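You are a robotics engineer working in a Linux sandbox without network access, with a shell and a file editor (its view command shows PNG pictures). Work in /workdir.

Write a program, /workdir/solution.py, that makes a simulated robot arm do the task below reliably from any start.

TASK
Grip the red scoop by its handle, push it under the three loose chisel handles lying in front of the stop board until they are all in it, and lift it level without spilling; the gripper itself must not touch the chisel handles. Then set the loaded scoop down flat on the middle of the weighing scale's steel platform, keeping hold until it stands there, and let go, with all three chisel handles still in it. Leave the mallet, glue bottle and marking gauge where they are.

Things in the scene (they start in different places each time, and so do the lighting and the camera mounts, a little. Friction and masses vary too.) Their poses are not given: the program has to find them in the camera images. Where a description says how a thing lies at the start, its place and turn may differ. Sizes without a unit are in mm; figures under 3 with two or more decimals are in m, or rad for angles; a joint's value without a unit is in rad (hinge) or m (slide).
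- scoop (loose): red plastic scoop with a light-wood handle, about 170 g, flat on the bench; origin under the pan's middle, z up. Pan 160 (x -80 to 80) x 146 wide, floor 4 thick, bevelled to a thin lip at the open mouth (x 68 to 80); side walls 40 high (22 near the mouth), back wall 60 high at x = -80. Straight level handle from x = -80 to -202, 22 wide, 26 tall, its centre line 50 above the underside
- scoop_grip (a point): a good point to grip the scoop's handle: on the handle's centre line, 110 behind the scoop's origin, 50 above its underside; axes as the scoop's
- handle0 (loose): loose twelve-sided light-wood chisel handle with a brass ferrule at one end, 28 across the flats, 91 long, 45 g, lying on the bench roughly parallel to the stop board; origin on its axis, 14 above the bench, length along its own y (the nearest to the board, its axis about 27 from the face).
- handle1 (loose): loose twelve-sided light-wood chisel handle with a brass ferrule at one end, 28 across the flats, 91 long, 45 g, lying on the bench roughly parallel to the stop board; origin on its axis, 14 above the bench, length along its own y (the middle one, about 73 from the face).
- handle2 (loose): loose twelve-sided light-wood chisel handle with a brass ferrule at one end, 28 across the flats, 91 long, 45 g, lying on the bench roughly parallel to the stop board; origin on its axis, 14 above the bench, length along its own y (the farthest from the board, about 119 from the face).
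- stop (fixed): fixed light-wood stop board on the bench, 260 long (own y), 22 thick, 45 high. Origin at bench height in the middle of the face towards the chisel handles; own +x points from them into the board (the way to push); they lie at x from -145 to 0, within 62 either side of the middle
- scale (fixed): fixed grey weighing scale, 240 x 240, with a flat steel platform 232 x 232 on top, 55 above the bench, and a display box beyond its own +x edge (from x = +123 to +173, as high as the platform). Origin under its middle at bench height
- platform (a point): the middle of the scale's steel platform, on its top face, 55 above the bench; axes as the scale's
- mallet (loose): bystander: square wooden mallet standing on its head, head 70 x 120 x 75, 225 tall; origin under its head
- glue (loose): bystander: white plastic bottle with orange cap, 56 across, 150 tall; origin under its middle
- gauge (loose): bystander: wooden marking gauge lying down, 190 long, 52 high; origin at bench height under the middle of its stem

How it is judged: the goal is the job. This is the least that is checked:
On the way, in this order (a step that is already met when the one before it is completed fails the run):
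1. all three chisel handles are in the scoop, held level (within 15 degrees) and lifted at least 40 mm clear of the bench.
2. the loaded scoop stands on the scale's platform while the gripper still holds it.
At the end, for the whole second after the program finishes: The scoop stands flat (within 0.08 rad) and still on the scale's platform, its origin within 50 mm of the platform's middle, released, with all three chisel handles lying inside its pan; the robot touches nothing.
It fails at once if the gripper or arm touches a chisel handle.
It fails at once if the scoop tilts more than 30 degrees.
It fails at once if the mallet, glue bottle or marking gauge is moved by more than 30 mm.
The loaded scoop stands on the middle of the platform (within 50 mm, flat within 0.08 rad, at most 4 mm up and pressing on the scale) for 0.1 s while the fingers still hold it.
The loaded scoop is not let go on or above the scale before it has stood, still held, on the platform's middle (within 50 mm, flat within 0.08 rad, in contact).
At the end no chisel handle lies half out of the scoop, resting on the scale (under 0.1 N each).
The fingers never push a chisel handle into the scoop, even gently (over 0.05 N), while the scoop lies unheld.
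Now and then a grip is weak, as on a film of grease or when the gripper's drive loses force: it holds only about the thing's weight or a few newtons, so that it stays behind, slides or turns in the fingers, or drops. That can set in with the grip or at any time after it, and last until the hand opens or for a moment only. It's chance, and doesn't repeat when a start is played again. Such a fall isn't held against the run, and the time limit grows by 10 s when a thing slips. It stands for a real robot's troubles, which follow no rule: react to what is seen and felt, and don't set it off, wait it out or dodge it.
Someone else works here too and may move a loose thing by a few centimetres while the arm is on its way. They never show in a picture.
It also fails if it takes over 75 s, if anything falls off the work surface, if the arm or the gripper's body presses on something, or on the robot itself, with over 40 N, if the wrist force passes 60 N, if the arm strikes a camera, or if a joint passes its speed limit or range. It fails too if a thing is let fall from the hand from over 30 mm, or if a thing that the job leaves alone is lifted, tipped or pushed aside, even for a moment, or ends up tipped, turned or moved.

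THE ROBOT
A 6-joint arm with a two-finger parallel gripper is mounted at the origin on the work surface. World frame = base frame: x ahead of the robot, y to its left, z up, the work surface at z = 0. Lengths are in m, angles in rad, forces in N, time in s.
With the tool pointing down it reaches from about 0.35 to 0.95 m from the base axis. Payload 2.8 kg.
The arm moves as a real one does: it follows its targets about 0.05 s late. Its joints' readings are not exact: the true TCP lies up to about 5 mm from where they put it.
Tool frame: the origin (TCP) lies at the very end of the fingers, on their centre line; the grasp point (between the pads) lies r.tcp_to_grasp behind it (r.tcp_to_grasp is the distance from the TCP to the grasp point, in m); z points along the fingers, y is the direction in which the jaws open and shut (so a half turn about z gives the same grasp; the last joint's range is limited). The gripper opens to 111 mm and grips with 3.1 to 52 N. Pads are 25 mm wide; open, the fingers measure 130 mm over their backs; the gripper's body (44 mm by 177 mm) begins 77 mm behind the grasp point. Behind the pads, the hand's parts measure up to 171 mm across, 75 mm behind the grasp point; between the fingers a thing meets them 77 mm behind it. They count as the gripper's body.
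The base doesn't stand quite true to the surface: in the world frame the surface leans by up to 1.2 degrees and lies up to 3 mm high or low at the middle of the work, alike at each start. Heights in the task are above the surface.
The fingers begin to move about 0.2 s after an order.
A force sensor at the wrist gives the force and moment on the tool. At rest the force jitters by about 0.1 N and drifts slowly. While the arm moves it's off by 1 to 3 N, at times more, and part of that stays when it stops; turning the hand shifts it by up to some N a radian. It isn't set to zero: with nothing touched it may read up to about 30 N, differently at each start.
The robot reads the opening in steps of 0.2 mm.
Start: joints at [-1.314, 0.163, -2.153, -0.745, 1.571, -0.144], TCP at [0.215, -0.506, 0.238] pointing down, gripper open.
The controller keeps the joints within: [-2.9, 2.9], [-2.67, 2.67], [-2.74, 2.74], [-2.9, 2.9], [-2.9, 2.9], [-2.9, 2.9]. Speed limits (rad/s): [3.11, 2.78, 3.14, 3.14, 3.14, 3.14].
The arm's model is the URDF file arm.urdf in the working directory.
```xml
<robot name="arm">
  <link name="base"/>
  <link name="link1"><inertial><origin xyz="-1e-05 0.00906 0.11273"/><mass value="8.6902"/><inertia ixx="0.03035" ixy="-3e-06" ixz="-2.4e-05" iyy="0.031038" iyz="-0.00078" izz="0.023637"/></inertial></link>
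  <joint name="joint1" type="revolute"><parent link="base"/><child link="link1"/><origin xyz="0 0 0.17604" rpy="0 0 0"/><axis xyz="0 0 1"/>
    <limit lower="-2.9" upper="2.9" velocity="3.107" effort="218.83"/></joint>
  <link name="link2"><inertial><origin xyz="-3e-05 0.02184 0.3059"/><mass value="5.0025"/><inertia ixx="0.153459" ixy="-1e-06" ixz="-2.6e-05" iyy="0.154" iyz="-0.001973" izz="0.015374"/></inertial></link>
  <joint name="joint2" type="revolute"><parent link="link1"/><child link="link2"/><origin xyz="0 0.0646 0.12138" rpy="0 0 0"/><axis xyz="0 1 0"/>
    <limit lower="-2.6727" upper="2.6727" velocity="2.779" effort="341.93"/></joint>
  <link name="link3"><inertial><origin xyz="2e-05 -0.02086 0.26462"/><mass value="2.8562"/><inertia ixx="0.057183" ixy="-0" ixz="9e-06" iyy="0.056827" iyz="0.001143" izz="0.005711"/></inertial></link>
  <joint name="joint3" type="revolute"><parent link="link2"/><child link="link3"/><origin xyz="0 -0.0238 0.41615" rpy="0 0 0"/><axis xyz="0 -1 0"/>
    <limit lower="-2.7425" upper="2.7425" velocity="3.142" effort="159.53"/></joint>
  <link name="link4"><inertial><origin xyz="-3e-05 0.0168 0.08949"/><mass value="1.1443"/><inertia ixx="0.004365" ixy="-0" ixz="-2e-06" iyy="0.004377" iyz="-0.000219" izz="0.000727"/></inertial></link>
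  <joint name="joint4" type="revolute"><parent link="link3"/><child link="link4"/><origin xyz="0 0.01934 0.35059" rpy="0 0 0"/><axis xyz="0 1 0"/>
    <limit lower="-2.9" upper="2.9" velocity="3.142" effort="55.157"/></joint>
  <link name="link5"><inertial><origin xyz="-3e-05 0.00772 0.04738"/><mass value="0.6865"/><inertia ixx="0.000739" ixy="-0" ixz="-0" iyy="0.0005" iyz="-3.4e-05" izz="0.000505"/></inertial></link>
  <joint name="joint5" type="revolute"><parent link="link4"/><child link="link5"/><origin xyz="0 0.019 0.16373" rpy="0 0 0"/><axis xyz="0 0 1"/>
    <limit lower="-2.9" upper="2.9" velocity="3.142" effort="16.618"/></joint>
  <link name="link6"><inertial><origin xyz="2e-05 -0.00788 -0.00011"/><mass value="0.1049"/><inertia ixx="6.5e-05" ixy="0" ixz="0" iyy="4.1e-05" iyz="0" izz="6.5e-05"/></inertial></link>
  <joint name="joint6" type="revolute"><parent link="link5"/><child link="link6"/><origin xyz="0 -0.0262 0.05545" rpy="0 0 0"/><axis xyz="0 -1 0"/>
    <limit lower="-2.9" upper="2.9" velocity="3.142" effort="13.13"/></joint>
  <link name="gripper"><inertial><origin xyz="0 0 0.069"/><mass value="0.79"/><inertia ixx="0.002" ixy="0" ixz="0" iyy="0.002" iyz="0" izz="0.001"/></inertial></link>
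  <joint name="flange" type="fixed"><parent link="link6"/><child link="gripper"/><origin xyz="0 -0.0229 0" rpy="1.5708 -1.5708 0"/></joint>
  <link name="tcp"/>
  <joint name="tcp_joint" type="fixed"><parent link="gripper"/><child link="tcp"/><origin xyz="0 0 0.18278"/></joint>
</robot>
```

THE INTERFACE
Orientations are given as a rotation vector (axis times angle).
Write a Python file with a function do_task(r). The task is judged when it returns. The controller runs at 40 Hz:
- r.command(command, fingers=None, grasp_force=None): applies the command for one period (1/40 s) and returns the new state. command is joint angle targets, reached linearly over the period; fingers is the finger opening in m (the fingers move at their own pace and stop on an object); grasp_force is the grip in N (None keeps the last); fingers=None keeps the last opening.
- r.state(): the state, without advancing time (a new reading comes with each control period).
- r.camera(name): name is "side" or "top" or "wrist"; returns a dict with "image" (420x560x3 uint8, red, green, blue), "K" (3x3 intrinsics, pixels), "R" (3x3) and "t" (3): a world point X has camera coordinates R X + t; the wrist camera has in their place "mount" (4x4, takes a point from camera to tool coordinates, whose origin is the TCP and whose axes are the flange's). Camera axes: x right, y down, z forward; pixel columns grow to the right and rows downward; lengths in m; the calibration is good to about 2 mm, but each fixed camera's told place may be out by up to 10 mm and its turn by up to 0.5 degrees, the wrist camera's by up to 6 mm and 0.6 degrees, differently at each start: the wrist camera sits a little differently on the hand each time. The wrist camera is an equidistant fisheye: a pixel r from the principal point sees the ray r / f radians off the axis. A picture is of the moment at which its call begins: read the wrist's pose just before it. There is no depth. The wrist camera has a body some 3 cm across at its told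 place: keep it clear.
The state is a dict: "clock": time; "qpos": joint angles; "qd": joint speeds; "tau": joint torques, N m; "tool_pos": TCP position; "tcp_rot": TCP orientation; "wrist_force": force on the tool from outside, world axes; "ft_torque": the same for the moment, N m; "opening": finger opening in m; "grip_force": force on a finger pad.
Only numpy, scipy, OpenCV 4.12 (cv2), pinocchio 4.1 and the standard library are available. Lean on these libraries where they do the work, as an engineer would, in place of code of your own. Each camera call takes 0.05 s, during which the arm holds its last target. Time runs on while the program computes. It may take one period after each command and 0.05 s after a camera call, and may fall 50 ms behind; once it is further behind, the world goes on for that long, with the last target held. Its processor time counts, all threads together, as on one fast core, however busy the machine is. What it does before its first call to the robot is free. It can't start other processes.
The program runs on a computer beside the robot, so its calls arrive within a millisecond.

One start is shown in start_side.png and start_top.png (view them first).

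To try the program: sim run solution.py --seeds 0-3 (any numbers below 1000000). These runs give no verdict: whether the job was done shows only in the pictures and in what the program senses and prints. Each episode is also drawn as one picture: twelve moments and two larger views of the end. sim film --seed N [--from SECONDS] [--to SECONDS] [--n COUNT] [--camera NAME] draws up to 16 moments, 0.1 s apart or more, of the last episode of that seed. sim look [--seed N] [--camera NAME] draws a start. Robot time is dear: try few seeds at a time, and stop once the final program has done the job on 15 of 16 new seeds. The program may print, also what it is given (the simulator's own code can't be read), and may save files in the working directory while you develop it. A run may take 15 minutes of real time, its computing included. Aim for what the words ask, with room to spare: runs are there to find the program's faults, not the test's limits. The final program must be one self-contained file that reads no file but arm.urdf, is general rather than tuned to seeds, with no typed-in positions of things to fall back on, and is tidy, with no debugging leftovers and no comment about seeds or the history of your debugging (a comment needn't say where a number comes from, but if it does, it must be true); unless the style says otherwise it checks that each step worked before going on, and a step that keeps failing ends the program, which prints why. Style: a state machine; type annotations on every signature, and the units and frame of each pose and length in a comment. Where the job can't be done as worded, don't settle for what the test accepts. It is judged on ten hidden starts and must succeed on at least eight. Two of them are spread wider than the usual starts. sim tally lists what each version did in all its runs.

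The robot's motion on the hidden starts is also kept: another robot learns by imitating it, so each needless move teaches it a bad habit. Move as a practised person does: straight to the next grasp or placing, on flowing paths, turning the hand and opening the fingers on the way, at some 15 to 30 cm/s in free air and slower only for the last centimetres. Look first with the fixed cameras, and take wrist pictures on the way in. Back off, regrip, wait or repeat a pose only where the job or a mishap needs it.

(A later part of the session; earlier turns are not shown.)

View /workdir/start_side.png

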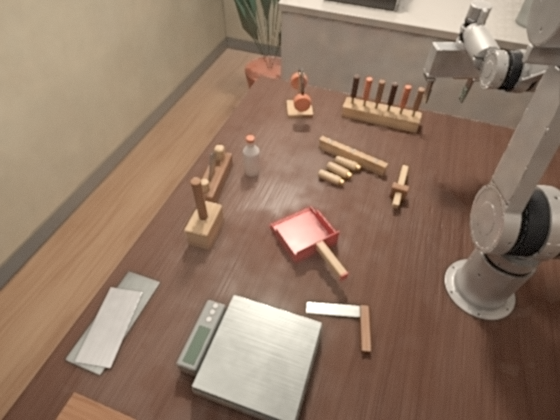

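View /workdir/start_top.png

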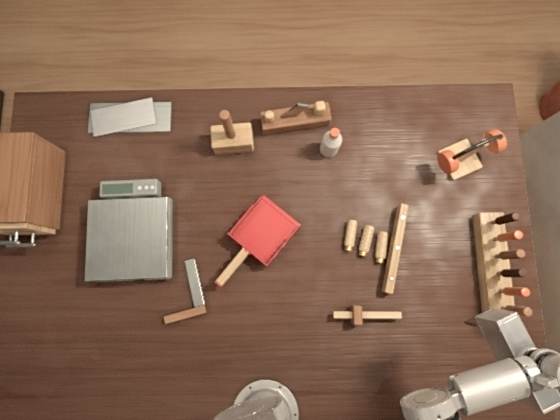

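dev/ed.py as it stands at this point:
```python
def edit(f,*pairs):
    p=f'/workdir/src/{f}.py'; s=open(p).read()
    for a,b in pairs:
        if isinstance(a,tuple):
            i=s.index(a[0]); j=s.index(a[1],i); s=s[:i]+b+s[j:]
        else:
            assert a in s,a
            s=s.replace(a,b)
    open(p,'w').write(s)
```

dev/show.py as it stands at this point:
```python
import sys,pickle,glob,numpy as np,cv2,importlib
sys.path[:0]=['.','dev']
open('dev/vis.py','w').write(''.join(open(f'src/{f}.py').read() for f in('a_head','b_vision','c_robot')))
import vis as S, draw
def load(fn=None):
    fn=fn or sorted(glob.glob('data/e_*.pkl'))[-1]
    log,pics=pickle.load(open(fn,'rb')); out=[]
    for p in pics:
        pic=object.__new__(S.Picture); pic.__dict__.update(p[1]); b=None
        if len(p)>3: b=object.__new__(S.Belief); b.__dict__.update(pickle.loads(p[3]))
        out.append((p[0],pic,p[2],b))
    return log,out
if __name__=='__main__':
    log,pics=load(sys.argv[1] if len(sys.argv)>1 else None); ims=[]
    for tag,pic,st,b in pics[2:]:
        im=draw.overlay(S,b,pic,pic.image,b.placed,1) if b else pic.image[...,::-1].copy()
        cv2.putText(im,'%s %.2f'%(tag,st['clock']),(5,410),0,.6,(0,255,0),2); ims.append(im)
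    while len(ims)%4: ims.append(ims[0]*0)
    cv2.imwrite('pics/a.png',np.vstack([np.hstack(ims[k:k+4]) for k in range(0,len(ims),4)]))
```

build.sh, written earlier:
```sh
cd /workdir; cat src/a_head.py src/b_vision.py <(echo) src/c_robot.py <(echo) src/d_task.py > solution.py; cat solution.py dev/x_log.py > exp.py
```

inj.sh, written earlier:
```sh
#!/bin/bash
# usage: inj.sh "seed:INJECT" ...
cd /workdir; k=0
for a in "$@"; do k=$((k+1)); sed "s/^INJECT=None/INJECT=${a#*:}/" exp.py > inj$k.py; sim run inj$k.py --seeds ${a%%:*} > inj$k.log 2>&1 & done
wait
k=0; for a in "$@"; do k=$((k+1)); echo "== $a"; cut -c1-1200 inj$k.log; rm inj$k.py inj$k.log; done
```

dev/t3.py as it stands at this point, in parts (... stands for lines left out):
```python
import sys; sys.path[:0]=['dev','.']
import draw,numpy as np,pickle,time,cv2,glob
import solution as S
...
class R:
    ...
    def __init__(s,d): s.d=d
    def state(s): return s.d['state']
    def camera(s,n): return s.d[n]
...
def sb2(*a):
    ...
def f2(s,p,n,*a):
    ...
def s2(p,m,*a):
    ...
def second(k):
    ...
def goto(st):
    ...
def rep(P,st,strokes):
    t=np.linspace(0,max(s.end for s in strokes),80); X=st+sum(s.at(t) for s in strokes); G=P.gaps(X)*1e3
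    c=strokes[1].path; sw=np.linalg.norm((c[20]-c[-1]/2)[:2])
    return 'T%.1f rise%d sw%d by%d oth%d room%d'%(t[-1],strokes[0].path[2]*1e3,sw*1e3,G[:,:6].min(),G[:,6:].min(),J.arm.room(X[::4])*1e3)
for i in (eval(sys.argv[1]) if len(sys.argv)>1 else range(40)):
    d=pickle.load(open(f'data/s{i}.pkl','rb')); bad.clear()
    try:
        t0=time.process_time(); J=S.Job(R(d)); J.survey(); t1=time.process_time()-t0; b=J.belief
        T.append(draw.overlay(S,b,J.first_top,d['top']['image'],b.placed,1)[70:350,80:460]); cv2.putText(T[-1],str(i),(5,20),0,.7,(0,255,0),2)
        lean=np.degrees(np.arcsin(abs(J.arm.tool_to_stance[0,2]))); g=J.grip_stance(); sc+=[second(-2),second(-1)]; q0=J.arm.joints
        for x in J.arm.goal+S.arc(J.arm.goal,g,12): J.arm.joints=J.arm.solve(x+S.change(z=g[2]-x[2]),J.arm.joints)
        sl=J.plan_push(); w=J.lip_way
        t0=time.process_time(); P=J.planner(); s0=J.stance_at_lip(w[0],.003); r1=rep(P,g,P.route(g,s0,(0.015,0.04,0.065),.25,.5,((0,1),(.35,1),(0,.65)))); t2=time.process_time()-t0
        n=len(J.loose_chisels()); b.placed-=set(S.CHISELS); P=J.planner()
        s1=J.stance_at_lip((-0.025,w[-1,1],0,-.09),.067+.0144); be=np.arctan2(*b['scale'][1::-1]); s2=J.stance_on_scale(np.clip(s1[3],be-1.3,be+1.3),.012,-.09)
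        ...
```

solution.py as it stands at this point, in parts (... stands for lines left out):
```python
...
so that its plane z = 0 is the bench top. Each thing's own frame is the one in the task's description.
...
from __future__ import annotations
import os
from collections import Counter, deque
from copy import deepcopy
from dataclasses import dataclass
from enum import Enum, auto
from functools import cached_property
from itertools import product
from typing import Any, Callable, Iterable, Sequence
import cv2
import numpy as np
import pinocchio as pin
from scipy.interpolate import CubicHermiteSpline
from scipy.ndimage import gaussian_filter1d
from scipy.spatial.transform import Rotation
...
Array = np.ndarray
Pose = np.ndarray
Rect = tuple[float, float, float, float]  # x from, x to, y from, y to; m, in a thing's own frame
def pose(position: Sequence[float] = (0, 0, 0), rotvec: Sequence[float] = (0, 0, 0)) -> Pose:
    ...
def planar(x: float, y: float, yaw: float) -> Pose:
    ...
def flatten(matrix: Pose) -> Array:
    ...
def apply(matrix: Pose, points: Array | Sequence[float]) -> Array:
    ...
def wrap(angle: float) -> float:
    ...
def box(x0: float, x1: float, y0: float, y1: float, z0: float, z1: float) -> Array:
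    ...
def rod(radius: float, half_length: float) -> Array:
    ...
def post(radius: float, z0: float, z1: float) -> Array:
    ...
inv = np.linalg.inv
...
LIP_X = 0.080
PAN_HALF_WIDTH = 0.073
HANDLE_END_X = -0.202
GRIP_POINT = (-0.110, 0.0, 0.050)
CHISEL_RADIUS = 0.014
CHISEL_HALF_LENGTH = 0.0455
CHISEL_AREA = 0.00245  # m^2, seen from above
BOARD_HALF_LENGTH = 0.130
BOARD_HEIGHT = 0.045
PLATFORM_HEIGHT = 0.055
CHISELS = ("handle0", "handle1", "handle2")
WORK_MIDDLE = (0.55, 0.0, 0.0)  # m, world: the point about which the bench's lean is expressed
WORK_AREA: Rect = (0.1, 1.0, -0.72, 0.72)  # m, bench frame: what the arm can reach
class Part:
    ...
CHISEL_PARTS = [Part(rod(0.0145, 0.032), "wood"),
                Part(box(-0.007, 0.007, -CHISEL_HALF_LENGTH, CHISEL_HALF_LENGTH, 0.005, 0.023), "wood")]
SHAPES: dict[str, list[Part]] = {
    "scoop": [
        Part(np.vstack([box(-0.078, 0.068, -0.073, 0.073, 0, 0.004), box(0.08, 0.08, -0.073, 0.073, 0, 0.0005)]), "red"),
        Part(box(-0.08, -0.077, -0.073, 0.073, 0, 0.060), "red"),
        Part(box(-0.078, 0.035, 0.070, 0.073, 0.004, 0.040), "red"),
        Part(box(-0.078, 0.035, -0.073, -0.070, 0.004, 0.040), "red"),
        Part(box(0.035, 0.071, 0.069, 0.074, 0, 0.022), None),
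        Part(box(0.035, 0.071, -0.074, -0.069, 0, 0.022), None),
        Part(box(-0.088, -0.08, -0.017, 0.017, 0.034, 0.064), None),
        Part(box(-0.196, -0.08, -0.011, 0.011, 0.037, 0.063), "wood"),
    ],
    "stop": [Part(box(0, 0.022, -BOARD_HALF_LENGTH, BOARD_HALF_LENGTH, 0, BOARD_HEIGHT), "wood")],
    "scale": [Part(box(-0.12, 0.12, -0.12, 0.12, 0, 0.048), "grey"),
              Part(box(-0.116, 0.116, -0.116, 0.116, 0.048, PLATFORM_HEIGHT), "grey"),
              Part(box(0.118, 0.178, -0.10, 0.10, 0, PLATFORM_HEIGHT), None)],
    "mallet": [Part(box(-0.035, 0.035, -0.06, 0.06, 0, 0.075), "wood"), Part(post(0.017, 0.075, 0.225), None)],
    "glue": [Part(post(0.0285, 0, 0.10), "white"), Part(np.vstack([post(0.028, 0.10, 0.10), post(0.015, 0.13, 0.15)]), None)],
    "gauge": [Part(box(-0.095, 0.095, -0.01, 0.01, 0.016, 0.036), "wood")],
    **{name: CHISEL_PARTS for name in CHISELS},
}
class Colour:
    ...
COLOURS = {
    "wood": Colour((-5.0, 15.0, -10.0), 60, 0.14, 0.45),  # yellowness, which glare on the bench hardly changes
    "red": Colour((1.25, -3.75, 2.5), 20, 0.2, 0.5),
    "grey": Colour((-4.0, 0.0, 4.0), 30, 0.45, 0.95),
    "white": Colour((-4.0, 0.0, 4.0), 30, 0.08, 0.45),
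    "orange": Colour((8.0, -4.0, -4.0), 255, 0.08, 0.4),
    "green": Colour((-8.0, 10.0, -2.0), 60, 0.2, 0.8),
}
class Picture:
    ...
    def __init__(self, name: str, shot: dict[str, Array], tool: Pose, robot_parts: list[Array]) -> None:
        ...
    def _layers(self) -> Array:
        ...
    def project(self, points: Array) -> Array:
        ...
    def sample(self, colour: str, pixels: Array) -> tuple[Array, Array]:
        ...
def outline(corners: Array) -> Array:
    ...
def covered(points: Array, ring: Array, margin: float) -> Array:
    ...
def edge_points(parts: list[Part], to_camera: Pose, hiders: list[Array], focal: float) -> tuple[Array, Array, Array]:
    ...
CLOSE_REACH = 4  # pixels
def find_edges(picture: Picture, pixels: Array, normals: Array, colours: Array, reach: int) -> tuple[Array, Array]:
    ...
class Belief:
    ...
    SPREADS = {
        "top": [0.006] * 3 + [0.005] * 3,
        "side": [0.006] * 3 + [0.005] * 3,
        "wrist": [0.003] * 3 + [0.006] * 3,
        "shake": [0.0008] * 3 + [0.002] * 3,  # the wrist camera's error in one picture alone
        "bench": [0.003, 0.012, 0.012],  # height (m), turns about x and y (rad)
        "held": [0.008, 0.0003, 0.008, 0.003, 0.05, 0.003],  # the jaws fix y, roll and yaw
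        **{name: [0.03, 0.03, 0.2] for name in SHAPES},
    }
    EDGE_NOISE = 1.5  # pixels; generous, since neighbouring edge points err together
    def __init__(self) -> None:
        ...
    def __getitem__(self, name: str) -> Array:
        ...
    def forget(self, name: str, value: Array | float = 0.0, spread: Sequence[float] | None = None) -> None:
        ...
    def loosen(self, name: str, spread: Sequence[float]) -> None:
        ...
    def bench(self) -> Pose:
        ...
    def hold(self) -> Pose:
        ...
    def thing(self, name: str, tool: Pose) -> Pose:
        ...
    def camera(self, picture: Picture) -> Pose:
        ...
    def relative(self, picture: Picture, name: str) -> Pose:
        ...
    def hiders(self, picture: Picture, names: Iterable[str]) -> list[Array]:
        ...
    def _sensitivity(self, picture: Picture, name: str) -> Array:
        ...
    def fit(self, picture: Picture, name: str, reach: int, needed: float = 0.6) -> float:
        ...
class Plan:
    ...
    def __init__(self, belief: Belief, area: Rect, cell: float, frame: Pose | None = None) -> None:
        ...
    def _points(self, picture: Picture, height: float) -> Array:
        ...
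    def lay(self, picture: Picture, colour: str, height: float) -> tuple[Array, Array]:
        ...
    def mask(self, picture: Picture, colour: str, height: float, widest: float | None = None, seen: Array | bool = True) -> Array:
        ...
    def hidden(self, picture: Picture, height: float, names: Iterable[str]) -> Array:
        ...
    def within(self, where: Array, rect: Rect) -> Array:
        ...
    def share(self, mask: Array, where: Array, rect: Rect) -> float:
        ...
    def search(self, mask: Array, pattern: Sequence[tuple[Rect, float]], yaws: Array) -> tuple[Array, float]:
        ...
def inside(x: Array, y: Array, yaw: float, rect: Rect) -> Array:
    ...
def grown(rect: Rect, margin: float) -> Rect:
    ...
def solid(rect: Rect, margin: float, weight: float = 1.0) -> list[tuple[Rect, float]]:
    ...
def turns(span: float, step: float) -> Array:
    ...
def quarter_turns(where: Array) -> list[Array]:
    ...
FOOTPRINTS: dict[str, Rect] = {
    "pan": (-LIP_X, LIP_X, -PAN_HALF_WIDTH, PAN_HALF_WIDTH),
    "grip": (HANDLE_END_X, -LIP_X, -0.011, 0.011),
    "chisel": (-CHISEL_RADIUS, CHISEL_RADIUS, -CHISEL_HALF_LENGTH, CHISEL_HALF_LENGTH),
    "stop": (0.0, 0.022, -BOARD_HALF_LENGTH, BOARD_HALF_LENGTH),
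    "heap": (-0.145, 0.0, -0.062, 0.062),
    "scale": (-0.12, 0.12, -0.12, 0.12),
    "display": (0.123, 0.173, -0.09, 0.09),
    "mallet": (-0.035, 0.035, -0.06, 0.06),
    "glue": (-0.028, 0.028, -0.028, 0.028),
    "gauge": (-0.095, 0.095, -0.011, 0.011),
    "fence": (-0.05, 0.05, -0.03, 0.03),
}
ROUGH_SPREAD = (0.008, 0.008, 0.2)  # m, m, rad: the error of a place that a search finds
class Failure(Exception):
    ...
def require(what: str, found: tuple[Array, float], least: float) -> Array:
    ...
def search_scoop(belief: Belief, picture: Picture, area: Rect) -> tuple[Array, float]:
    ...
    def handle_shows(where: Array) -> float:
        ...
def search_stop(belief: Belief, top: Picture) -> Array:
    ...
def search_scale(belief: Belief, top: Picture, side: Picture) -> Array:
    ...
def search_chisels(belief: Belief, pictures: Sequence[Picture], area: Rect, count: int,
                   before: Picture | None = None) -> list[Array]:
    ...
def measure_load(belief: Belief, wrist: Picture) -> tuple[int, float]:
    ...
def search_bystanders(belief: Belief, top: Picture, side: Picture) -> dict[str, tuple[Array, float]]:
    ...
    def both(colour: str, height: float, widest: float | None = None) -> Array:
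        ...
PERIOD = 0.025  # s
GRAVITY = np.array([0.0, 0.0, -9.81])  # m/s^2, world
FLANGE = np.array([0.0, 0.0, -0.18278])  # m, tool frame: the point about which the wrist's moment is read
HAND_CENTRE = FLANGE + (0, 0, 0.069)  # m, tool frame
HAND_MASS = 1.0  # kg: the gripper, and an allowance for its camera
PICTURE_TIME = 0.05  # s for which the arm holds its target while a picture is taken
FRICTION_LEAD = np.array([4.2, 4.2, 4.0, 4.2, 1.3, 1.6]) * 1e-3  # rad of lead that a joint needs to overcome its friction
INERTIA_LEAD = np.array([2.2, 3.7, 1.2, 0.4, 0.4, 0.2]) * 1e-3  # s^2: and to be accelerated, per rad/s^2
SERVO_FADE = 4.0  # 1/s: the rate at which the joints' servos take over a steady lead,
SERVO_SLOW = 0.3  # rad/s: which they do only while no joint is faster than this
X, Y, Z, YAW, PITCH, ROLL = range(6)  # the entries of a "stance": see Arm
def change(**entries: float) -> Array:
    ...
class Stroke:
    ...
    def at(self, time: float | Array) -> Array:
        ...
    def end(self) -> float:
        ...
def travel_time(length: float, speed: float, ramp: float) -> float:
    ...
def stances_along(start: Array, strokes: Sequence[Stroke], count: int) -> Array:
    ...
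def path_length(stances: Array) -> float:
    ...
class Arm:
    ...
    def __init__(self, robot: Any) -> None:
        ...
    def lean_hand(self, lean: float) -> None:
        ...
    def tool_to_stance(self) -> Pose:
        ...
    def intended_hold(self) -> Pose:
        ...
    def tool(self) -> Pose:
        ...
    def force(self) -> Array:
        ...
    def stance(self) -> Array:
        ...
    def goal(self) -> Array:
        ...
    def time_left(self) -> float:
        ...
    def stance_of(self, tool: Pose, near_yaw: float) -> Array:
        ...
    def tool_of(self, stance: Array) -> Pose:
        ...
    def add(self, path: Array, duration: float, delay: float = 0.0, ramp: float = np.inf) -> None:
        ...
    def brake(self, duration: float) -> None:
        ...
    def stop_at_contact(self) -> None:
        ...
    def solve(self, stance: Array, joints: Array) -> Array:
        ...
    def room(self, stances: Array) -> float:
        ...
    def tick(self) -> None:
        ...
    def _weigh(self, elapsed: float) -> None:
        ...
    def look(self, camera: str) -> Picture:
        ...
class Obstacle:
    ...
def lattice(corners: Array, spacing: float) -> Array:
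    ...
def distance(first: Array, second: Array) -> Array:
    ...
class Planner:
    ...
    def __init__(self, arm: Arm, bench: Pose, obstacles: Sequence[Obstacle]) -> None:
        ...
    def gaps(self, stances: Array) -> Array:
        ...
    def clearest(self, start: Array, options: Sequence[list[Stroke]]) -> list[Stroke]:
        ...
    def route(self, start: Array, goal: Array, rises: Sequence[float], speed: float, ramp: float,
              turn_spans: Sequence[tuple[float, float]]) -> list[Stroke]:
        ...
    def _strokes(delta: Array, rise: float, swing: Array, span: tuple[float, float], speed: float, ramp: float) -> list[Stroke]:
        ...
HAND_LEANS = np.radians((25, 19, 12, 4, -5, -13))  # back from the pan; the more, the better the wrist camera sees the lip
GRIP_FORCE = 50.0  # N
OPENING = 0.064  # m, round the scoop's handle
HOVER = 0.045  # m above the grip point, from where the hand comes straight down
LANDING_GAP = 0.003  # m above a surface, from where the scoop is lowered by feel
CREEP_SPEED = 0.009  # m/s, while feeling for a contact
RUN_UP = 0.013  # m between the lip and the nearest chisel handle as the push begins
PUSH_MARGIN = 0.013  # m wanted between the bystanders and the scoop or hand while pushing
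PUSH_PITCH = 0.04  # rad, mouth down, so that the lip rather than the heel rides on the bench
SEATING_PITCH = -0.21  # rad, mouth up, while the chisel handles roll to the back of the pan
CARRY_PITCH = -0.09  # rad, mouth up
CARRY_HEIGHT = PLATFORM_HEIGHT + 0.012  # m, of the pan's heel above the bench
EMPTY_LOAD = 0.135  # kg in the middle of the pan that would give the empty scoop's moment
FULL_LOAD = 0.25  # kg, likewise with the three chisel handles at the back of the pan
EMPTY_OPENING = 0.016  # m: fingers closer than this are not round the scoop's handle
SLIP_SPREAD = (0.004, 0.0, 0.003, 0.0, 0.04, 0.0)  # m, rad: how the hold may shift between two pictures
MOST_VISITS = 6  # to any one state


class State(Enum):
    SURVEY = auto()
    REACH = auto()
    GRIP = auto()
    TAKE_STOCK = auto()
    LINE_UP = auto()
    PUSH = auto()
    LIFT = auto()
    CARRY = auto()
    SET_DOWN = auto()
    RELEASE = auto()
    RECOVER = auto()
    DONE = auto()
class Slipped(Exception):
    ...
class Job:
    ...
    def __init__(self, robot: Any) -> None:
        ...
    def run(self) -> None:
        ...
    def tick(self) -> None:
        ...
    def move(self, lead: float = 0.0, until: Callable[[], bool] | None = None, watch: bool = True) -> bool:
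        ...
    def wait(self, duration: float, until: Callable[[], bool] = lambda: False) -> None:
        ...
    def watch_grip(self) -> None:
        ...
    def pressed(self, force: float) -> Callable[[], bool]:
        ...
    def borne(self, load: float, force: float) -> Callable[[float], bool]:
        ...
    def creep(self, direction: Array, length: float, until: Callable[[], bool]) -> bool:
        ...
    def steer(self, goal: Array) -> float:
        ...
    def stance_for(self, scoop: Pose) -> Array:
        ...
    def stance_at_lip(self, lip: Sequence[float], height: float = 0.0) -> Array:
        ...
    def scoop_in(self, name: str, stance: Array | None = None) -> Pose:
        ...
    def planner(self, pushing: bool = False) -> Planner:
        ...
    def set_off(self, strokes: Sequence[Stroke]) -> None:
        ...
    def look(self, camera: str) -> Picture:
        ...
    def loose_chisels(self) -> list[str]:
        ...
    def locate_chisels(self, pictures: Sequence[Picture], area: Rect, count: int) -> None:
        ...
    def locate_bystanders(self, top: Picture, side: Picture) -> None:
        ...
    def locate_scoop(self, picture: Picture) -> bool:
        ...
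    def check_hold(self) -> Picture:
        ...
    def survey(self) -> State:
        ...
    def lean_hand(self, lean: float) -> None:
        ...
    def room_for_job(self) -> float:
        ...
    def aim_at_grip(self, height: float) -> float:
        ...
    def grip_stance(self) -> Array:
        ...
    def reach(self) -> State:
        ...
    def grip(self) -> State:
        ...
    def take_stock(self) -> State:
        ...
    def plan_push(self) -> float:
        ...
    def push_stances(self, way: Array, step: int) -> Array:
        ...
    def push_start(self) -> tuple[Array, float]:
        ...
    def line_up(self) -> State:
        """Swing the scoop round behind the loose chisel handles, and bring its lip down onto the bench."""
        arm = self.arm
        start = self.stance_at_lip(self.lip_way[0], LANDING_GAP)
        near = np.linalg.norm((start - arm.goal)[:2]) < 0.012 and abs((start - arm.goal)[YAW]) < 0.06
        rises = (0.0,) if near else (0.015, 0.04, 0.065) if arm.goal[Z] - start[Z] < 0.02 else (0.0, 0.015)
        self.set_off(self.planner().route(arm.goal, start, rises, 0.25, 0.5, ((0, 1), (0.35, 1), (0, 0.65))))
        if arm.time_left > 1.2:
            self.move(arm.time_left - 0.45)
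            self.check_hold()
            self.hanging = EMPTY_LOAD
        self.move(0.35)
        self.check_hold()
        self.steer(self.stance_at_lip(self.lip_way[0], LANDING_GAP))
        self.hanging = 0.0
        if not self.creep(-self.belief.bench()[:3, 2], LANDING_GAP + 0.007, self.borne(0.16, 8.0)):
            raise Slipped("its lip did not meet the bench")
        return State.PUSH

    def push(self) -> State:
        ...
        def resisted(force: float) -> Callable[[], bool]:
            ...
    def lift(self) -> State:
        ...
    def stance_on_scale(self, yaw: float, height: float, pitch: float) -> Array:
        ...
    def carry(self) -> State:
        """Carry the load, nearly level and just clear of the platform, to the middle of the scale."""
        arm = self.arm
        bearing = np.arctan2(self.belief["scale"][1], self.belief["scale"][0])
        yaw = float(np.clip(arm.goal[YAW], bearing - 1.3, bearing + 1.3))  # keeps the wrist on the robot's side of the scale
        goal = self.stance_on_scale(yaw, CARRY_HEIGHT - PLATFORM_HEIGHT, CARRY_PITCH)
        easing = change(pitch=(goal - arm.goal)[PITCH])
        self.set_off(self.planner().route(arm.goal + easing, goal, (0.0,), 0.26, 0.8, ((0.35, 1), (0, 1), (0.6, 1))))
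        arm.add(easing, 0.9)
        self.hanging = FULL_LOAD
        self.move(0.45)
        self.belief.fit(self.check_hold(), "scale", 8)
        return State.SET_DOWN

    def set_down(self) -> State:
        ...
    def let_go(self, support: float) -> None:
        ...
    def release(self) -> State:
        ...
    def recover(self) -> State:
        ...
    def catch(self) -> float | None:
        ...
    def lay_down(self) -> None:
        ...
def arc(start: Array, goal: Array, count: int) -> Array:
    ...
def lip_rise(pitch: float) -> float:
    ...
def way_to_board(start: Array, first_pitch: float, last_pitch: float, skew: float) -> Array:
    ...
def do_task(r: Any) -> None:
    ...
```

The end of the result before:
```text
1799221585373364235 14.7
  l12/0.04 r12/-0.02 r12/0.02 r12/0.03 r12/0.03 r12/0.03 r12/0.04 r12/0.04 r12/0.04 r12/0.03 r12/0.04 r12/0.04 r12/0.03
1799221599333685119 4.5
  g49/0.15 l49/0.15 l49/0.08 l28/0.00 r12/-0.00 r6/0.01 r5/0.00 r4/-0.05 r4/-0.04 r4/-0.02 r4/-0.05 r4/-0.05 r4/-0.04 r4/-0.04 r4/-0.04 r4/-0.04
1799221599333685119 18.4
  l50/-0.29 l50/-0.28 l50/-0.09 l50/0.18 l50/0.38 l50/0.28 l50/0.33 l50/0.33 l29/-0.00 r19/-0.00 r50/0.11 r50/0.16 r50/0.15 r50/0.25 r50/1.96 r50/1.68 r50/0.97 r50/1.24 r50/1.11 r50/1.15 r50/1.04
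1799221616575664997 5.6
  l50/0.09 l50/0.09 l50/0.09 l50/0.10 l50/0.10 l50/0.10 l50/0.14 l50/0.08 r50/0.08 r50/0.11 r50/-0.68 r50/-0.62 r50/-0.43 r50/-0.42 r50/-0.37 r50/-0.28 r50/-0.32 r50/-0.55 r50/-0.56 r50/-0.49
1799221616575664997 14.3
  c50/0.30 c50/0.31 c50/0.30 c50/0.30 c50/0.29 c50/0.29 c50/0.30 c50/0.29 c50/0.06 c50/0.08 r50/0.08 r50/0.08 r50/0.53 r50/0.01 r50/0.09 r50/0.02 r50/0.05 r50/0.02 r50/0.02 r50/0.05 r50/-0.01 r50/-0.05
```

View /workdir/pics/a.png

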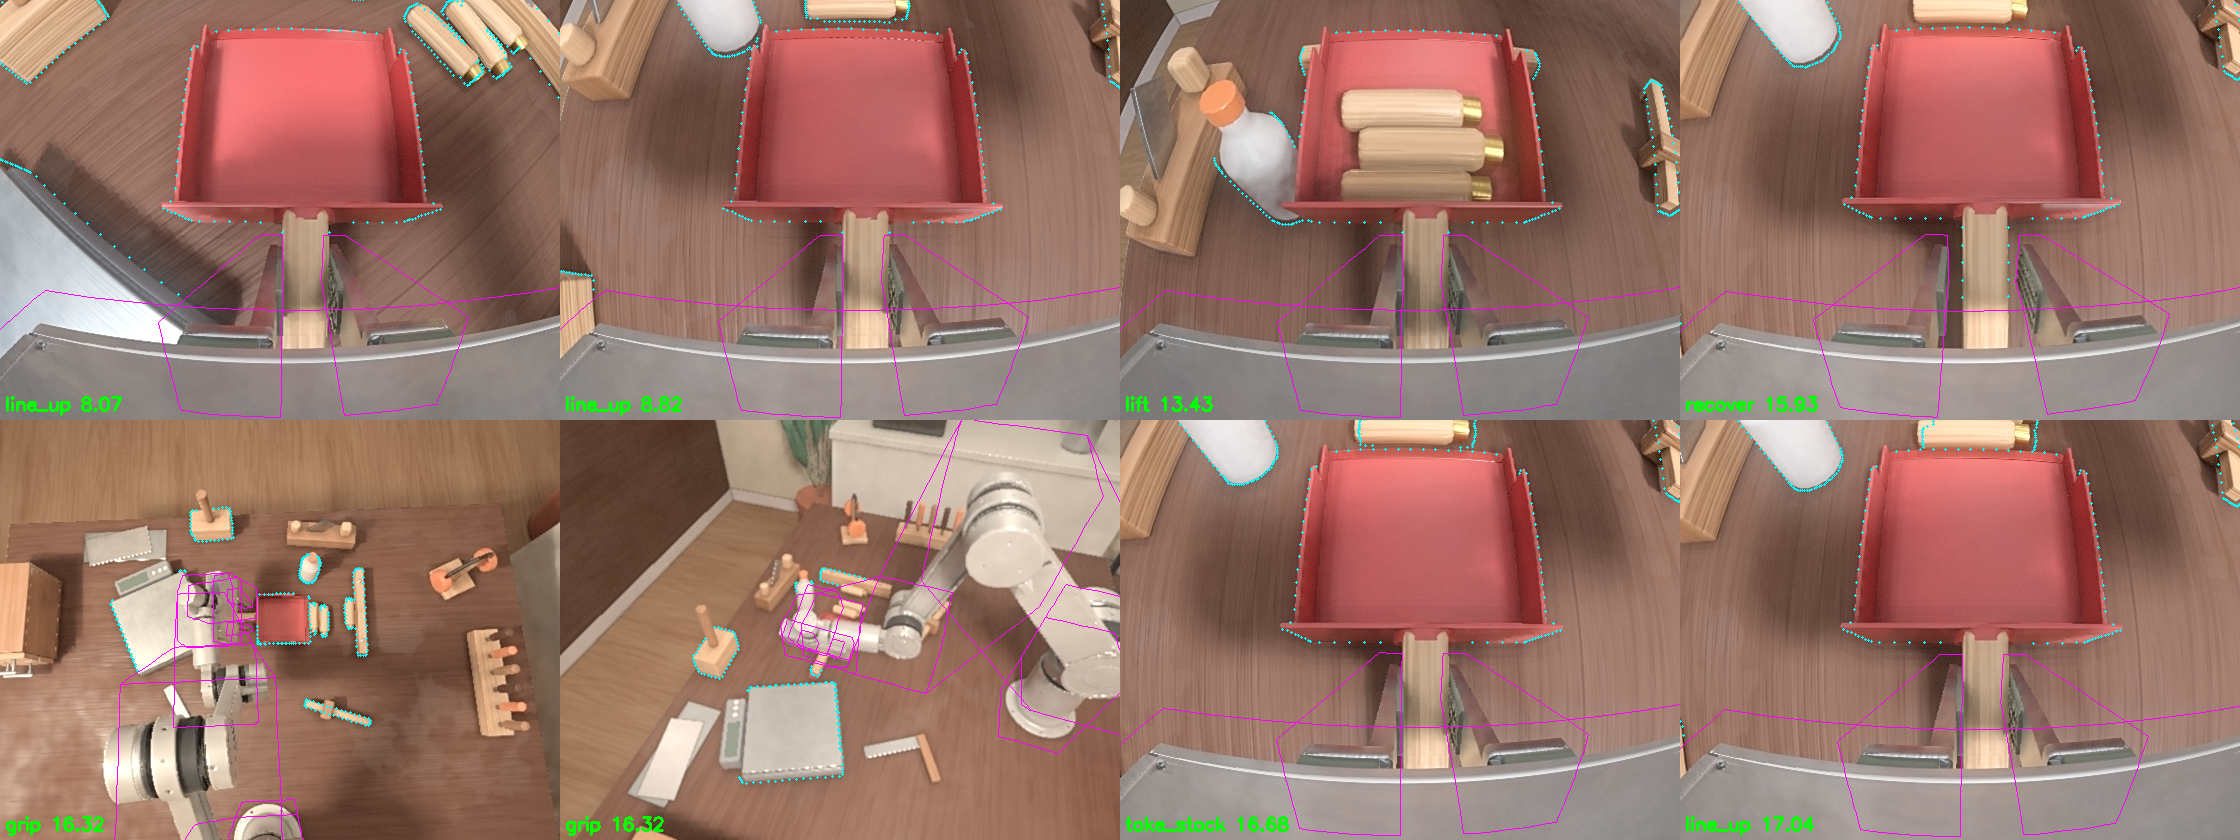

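```bash
cd /workdir; python - <<'E'
import sys; sys.path.insert(0,'dev')
from ed import edit
edit('d_task',
('bearing - 1.3, bearing + 1.3','bearing - 0.9, bearing + 0.9'),
('MOST_VISITS = 6','MOST_VISITS = 8'),
('''        rises = (0.0,) if near else (0.015, 0.04, 0.065) if arm.goal[Z] - start[Z] < 0.02 else (0.0, 0.015)
''','''        headroom = HIGHEST_GRIP - max(start[Z], arm.goal[Z])
        rises = (0.0,) if near else (0.015, min(0.04, headroom), headroom) if arm.goal[Z] - start[Z] < 0.02 else (0.0, 0.012)
'''),
('''EMPTY_LOAD =''','''HIGHEST_GRIP = 0.128  # m, world: from higher up, a scoop that slipped would hang too steeply before its lip met the bench
EMPTY_LOAD ='''))
s=open('dev/t3.py').read().replace('be-1.3,be+1.3','be-.9,be+.9').replace('(0.015,0.04,0.065)','(.015,min(.04,.128-s0[2]),.128-s0[2])'); open('dev/t3.py','w').write(s)
E
bash dev/build.sh; OMP_NUM_THREADS=1 python dev/t3.py | cut -d'|' -f2,3 | cat -n | paste - -;  bash dev/inj.sh "11:('carry',1.0,99,3.1,1)" "12:('carry',1.7,99,3.1,1)" "13:('carry',0.8,0.05,3.1,1)" "14:('carry',2.3,99,3.1,1)"
```

```text
     1	 T1.7 rise25 sw80 by20 oth12 room51 | T3.2 rise0 sw0 by42 oth11 room82 	     2	 T0.9 rise25 sw0 by55 oth13 room25 | T2.6 rise0 sw80 by20 oth12 room10 
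     3	 T1.7 rise25 sw0 by26 oth13 room72 | T2.8 rise0 sw0 by24 oth11 room69 	     4	 T1.4 rise25 sw24 by95 oth9 room56 | T2.6 rise0 sw0 by49 oth11 room58 
     5	 T2.0 rise80 sw0 by13 oth15 room41 | T2.9 rise0 sw24 by26 oth11 room121 	     6	 T1.7 rise23 sw0 by43 oth9 room24 | T2.6 rise1 sw0 by30 oth12 room127 
     7	 T1.9 rise26 sw0 by46 oth8 room57 | T2.8 rise0 sw0 by39 oth11 room123 	     8	 T2.5 rise25 sw0 by26 oth12 room36 | T3.8 rise0 sw0 by29 oth11 room80 
     9	 T1.6 rise25 sw24 by75 oth13 room-5 | T2.5 rise0 sw0 by71 oth11 room23 	    10	 T1.7 rise25 sw25 by21 oth8 room44 | T2.5 rise2 sw0 by20 oth12 room128 
    11	 T2.2 rise25 sw0 by39 oth12 room9 | T2.8 rise0 sw0 by38 oth11 room118 	    12	 T1.8 rise60 sw0 by102 oth12 room39 | T2.3 rise0 sw0 by124 oth11 room47 
    13	 T1.2 rise26 sw0 by102 oth12 room65 | T2.7 rise0 sw0 by79 oth11 room96 	    14	 T1.8 rise25 sw50 by25 oth13 room50 | T3.0 rise0 sw0 by26 oth12 room126 
    15	 T2.1 rise26 sw24 by31 oth13 room49 | T3.5 rise0 sw0 by47 oth11 room37 	    16	 T1.9 rise25 sw25 by25 oth8 room38 | T2.5 rise0 sw0 by78 oth11 room86 
    17	 T1.8 rise36 sw24 by13 oth8 room0 | T3.1 rise0 sw0 by28 oth11 room142 	    18	 T1.5 rise25 sw0 by71 oth13 room45 | T3.2 rise0 sw0 by64 oth11 room116 
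    19	 T2.5 rise26 sw0 by28 oth13 room52 | T3.5 rise0 sw0 by72 oth11 room120 	    20	 T2.1 rise26 sw50 by33 oth13 room35 | T3.3 rise0 sw0 by51 oth11 room82 
    21	 T1.5 rise25 sw0 by25 oth13 room41 | T3.1 rise0 sw0 by33 oth11 room78 	    22	 T1.7 rise25 sw0 by55 oth11 room59 | T3.1 rise3 sw0 by47 oth12 room70 
    23	 T1.4 rise25 sw25 by55 oth13 room-9 | T2.8 rise2 sw0 by56 oth12 room21 	    24	 T2.1 rise49 sw0 by39 oth12 room42 | T2.8 rise0 sw0 by53 oth11 room25 
    25	 T1.7 rise25 sw24 by-6 oth13 room0 | T2.7 rise0 sw0 by-5 oth11 room126 	    26	 T1.7 rise25 sw25 by28 oth12 room52 | T3.0 rise0 sw0 by31 oth11 room120 
    27	 T1.9 rise25 sw0 by43 oth11 room10 | T2.9 rise0 sw0 by35 oth11 room129 	    28	 T1.3 rise25 sw25 by92 oth8 room34 | T2.4 rise0 sw0 by94 oth11 room79 
    29	 T2.2 rise56 sw0 by7 oth14 room99 | T3.7 rise0 sw50 by24 oth11 room86 	    30	 T2.0 rise50 sw0 by29 oth13 room36 | T2.8 rise0 sw0 by34 oth11 room107 
    31	 T1.9 rise27 sw0 by49 oth13 room22 | T3.6 rise0 sw0 by27 oth11 room62 	    32	 T1.8 rise26 sw0 by50 oth10 room1 | T3.2 rise0 sw0 by56 oth11 room137 
    33	 T1.7 rise25 sw0 by81 oth13 room2 | T2.9 rise1 sw0 by38 oth12 room97 	    34	 T2.1 rise54 sw0 by18 oth18 room108 | T3.5 rise1 sw0 by32 oth12 room86 
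    35	 T2.1 rise49 sw0 by41 oth12 room36 | T2.8 rise0 sw0 by29 oth11 room80 	    36	 T1.2 rise25 sw0 by63 oth8 room77 | T2.6 rise0 sw0 by56 oth11 room45 
    37	 T2.2 rise25 sw0 by42 oth12 room22 | T3.3 rise0 sw0 by52 oth11 room122 	    38	 T1.6 rise25 sw0 by38 oth12 room67 | T2.8 rise0 sw0 by117 oth11 room123 
    39	 T1.6 rise25 sw25 by60 oth11 room0 | T2.5 rise0 sw0 by63 oth11 room40 	    40	 T2.0 rise24 sw24 by20 oth12 room2 | T3.6 rise0 sw0 by48 oth11 room167 
== 11:('carry',1.0,99,3.1,1)
seed 11: ran (23.55 s, 0.45 s of it while the program computed)
  peaks (forces smoothed over 0.04 s; joint_speed as a share of its limit): {'wrist_N': 18.09, 'joint_speed': 0.7}
  printed:
    survey@0.0 (no fit side/scoop) reach@0.0 grip@3.5 take_stock@4.2 [n=0 front=-0.080 held=[ 0.2 -0.1 -2.1]] line_up@4.2 <lip [-148.1    2.4   -1.1]> push@6.5 <lip [-4.2  2.8 -2.4]> lift@8.3 [n=3 front=0.010 held=[-0.9 -0.2  7. ]] carry@9.9 [inject] 10.9 s: the scoop slipped in CARRY: its weight came off the hand
    recover@10.9 grip@13.0 take_stock@13.6 [n=0 front=-0.080 held=[0.5 0.1 1.9]] line_up@13.6 <lip [-137.7   -8.7    0.2]> push@14.7 <lip [-2.5 -8.4 -1.1]> lift@16.6 [n=3 front=0.008 held=[ 2.2 -0.1 14.1]] carry@18.1 set_down@20.0 <on [ 0.7 -0.1 56. ]> [n=3 front=0.008 held=[ 1.9  0.3 12.8]] release@21.1 [n=3 front=0.006 held=[ 2.   0.2 13.7]] DONE
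    /workdir/data/e_1799221856404838821.pkl bench [ 0.0003 -0.0082  0.0007]
    min bystander gap 93 in push; lean 25; way [[-0.14, -0.01, 0.0, 0.1], [-0.0, -0.01, 0.0, 0.04]]
seed 11 drawn, picture: /workdir/pics/film_71_11.png
1 run
== 12:('carry',1.7,99,3.1,1)
seed 12: ran (16.13 s, 0.61 s of it while the program computed)
  peaks (forces smoothed over 0.04 s; joint_speed as a share of its limit): {'wrist_N': 6.3, 'joint_speed': 0.49}
  printed:
    survey@0.0 (no fit side/stop) reach@0.0 grip@4.2 take_stock@4.8 [n=0 front=-0.080 held=[ 0.2 -0.5  0.8]] line_up@4.8 <lip [-148.     3.6   -0.5]> push@6.6 <lip [-0.2  3.9 -2.2]> lift@8.7 [n=3 front=0.008 held=[-1.1 -0.3  4.9]] carry@10.3 [inject] 12.0 s: the scoop slipped in CARRY: its weight came off the hand
    recover@12.0 set_down@12.2 <on [ 0.9  0.1 57.6]> [n=3 front=0.012 held=[-0.1 -2.4 -0.2]] release@13.7 [n=3 front=0.010 held=[-0.1 -2.4 -0.5]] DONE
    /workdir/data/e_1799221804876240769.pkl bench [ 0.003  -0.0057 -0.0019]
    min bystander gap 76 in lift; lean 25; way [[-0.15, 0.0, 0.0, 0.04], [-0.0, 0.0, 0.0, 0.04]]
seed 12 drawn, picture: /workdir/pics/film_70_12.png
1 run
== 13:('carry',0.8,0.05,3.1,1)
seed 13: ran (22.36 s, 0.48 s of it while the program computed)
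  peaks (forces smoothed over 0.04 s; joint_speed as a share of its limit): {'wrist_N': 7.5, 'joint_speed': 0.63}; upsets: ['scoop was moved 32 mm at 2.4 s']
  printed:
    survey@0.0 reach@0.0 grip@3.9 take_stock@4.5 [n=0 front=-0.080 held=[-0.4 -1.3 -8.7]] line_up@4.5 <lip [-149.4    6.2    1. ]> push@6.5 <lip [ 3.1  6.2 -0.6]> lift@9.2 [n=3 front=0.010 held=[-0.  -0.9  1.6]] carry@10.7 [inject] 11.5 s: the scoop slipped in CARRY: its weight came off the hand
    recover@11.5 12.2 s: the scoop slipped in RECOVER: it has moved in the fingers
    recover@12.2 grip@13.7 take_stock@14.3 [n=3 front=0.012 held=[-0.3  0.  -7.6]] lift@14.3 15.8 s: the scoop slipped in LIFT: it has moved in the fingers
    recover@15.8 [n=3 front=0.014 held=[  3.    1.2 156.8]] carry@16.6 (no fit wrist/scale) set_down@18.7 <on [ 0.6 -0.2 55.3]> [n=3 front=0.012 held=[  3.3   1.3 155.4]] release@19.9 [n=3 front=0.010 held=[  3.3   1.4 156.3]] DONE
    /workdir/data/e_1799221833366710381.pkl bench [ 0.0033 -0.0057 -0.0029]
    min bystander gap 25 in line_up; lean 25; way [[-0.15, 0.01, 0.0, 0.04], [-0.0, 0.01, 0.0, 0.04]]
seed 13 drawn, picture: /workdir/pics/film_73_13.png
1 run
== 14:('carry',2.3,99,3.1,1)
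seed 14: ran (34.1 s, 0.7 s of it while the program computed)
  peaks (forces smoothed over 0.04 s; joint_speed as a share of its limit): {'wrist_N': 15.88, 'joint_speed': 0.35}
  printed:
    survey@0.0 reach@0.0 grip@4.4 take_stock@5.0 [n=0 front=-0.080 held=[-1.2 -0.4 -0.8]] line_up@5.0 <lip [-146.6    4.9   -0.4]> push@7.3 <lip [-0.6  5.1 -2. ]> lift@9.6 [n=3 front=0.010 held=[-1.3 -0.4 -1.5]] carry@11.1 [inject] 13.5 s: the scoop slipped in CARRY: its weight came off the hand
    recover@13.5 grip@15.5 take_stock@16.1 [n=0 front=-0.080 held=[-0.   0.6 -1. ]] line_up@16.1 <lip [-459.1  155.8   -0.6]> push@17.8 <lip [ 0.3 86.  -2.7]> lift@24.7 [n=1 front=-0.050 held=[-0.8 -0.3 33.3]] only 1 chisel handles are in the scoop
    take_stock@26.2 [n=1 front=-0.050 held=[-0.8 -1.  30.1]] line_up@26.2 <lip [-168.9  197.9    0.2]> push@28.4 <lip [  1.6 198.4  -1.6]> lift@31.1 [n=1 front=-0.050 held=[-0.7 -0.1 29.1]] only 1 chisel handles are in the scoop
    take_stock@32.6 [n=1 front=-0.050 held=[-0.7 -0.3 28.3]] Stopped: a chisel handle cannot be found
    /workdir/data/e_1799221854447893600.pkl bench [ 0.0009 -0.0054 -0.0057]
    min bystander gap 15 in lift; lean 25; way [[-0.17, 0.2, 0.0, 0.04], [-0.0, 0.2, 0.0, 0.04]]
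seed 14 drawn, picture: /workdir/pics/film_72_14.png
1 run
```

```bash
cd /workdir; sim film --seed 14 --from 13.2 --to 25 --n 16 --camera top; python dev/show.py data/e_1799221833366710381.pkl; python -c "
import cv2;i=cv2.imread('pics/a.png');cv2.imwrite('pics/c.png',i[420*2:420*5])"; python dev/show.py data/e_1799221854447893600.pkl; python -c "
import cv2;i=cv2.imread('pics/a.png');cv2.imwrite('pics/a.png',i[420*2:420*5])"; ls -t pics | head -4;  python - <<'E'
import sys; sys.path.insert(0,'dev')
import show,numpy as np
log,p=show.load('data/e_1799221833366710381.pkl')
print(*['%.2f%s%.0f/%.2f'%(l[1]['clock'],l[0][0],l[1]['grip_force'],l[3]) for l in log if 11.4<l[1]['clock']<12.3 or 14.3<l[1]['clock']<16])
for a in p: print(a[0],round(a[2]['clock'],2),(a[3]['held']*1e3).round(0)[[0,2,4]])
E
```

View /workdir/pics/a.png

```text
picture: /workdir/pics/part_7_14.png
a.png
c.png
part_7_14.png
film_71_11.png
11.41c50/0.33 11.43c50/0.31 11.46c50/0.32 11.48c50/0.33 11.51c50/0.12 11.53c50/0.14 11.56r50/0.28 11.58r50/0.37 11.61r50/0.32 11.63r50/0.31 11.66r50/0.31 11.73r50/0.31 11.76r50/0.08 11.78r50/0.56 11.81r50/0.40 11.83r50/0.28 11.86r50/0.30 11.88r50/0.30 11.91r50/0.32 11.93r50/0.33 11.96r50/0.33 11.98r50/0.33 12.01r50/0.33 12.03r50/0.33 12.06r50/0.33 12.08r50/0.33 12.11r50/0.34 12.13r50/0.34 12.16r50/0.31 12.18r50/0.34 12.21r50/0.32 12.28r50/0.32 14.31g1/0.00 14.33g50/0.05 14.41l50/0.05 14.43l50/0.02 14.46l50/0.03 14.48l50/0.04 14.51l50/0.24 14.53l50/0.23 14.56l50/0.27 14.58l50/0.21 14.61l50/0.21 14.63l50/0.24 14.66l50/0.24 14.68l50/0.25 14.71l50/0.25 14.73l50/0.25 14.76l50/0.26 14.78l50/0.27 14.81l50/0.27 14.83l50/0.28 14.86l50/0.28 14.88l50/0.07 14.91l50/0.05 14.93l50/-0.03 14.96l50/0.21 14.98l50/0.28 15.01l50/0.27 15.03l50/0.29 15.06l50/0.30 15.08l50/0.29 15.11l50/0.28 15.13l50/0.28 15.16l50/0.27 15.18l50/0.28 15.21l50/0.29 15.23l50/0.31 15.26l50/0.24 15.28l50/0.29 15.31l50/0.30 15.33l50/0.30 15.36l50/0.30 15.38l50/0.31 15.41l50/0.28 15.43l50/0.29 15.46l50/0.30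 15.48l50/0.29 15.51l50/0.31 15.53l50/0.28 15.56l50/0.32 15.58l50/0.29 15.61l50/0.28 15.63l50/0.28 15.66l50/0.27 15.68l50/0.30 15.71l50/0.29 15.73l50/0.29 15.76l50/0.29 15.78l50/0.27 15.81l50/0.28 15.83l50/0.29 15.91r50/0.29 15.93r50/0.31 15.96r50/0.28 15.98r50/0.30
survey 0.0 [0. 0. 0.]
survey 0.0 [0. 0. 0.]
reach 1.93 [0. 0. 0.]
reach 2.67 [0. 0. 0.]
reach 3.15 [0. 0. 0.]
reach 3.4 [0. 0. 0.]
grip 4.12 [ 0. -2. -9.]
grip 4.12 [0. 0. 0.]
take_stock 4.48 [ -0.  -1. -10.]
line_up 5.13 [ 0. -1. -8.]
line_up 6.13 [-0. -1. -8.]
lift 10.68 [-0. -1.  2.]
recover 11.66 [-0. -1. 97.]
recover 12.21 [ -2.  -4. 225.]
recover 13.58 [0. 0. 0.]
grip 13.98 [0. 0. 0.]
grip 13.98 [0. 0. 0.]
take_stock 14.33 [-0.  0. -8.]
lift 15.83 [  3.   1. 154.]
recover 16.01 [  3.   1. 156.]
recover 16.56 [  3.   1. 157.]
carry 18.71 [  3.   1. 159.]
set_down 19.88 [  3.   1. 155.]
release 21.01 [  3.   1. 156.]
```

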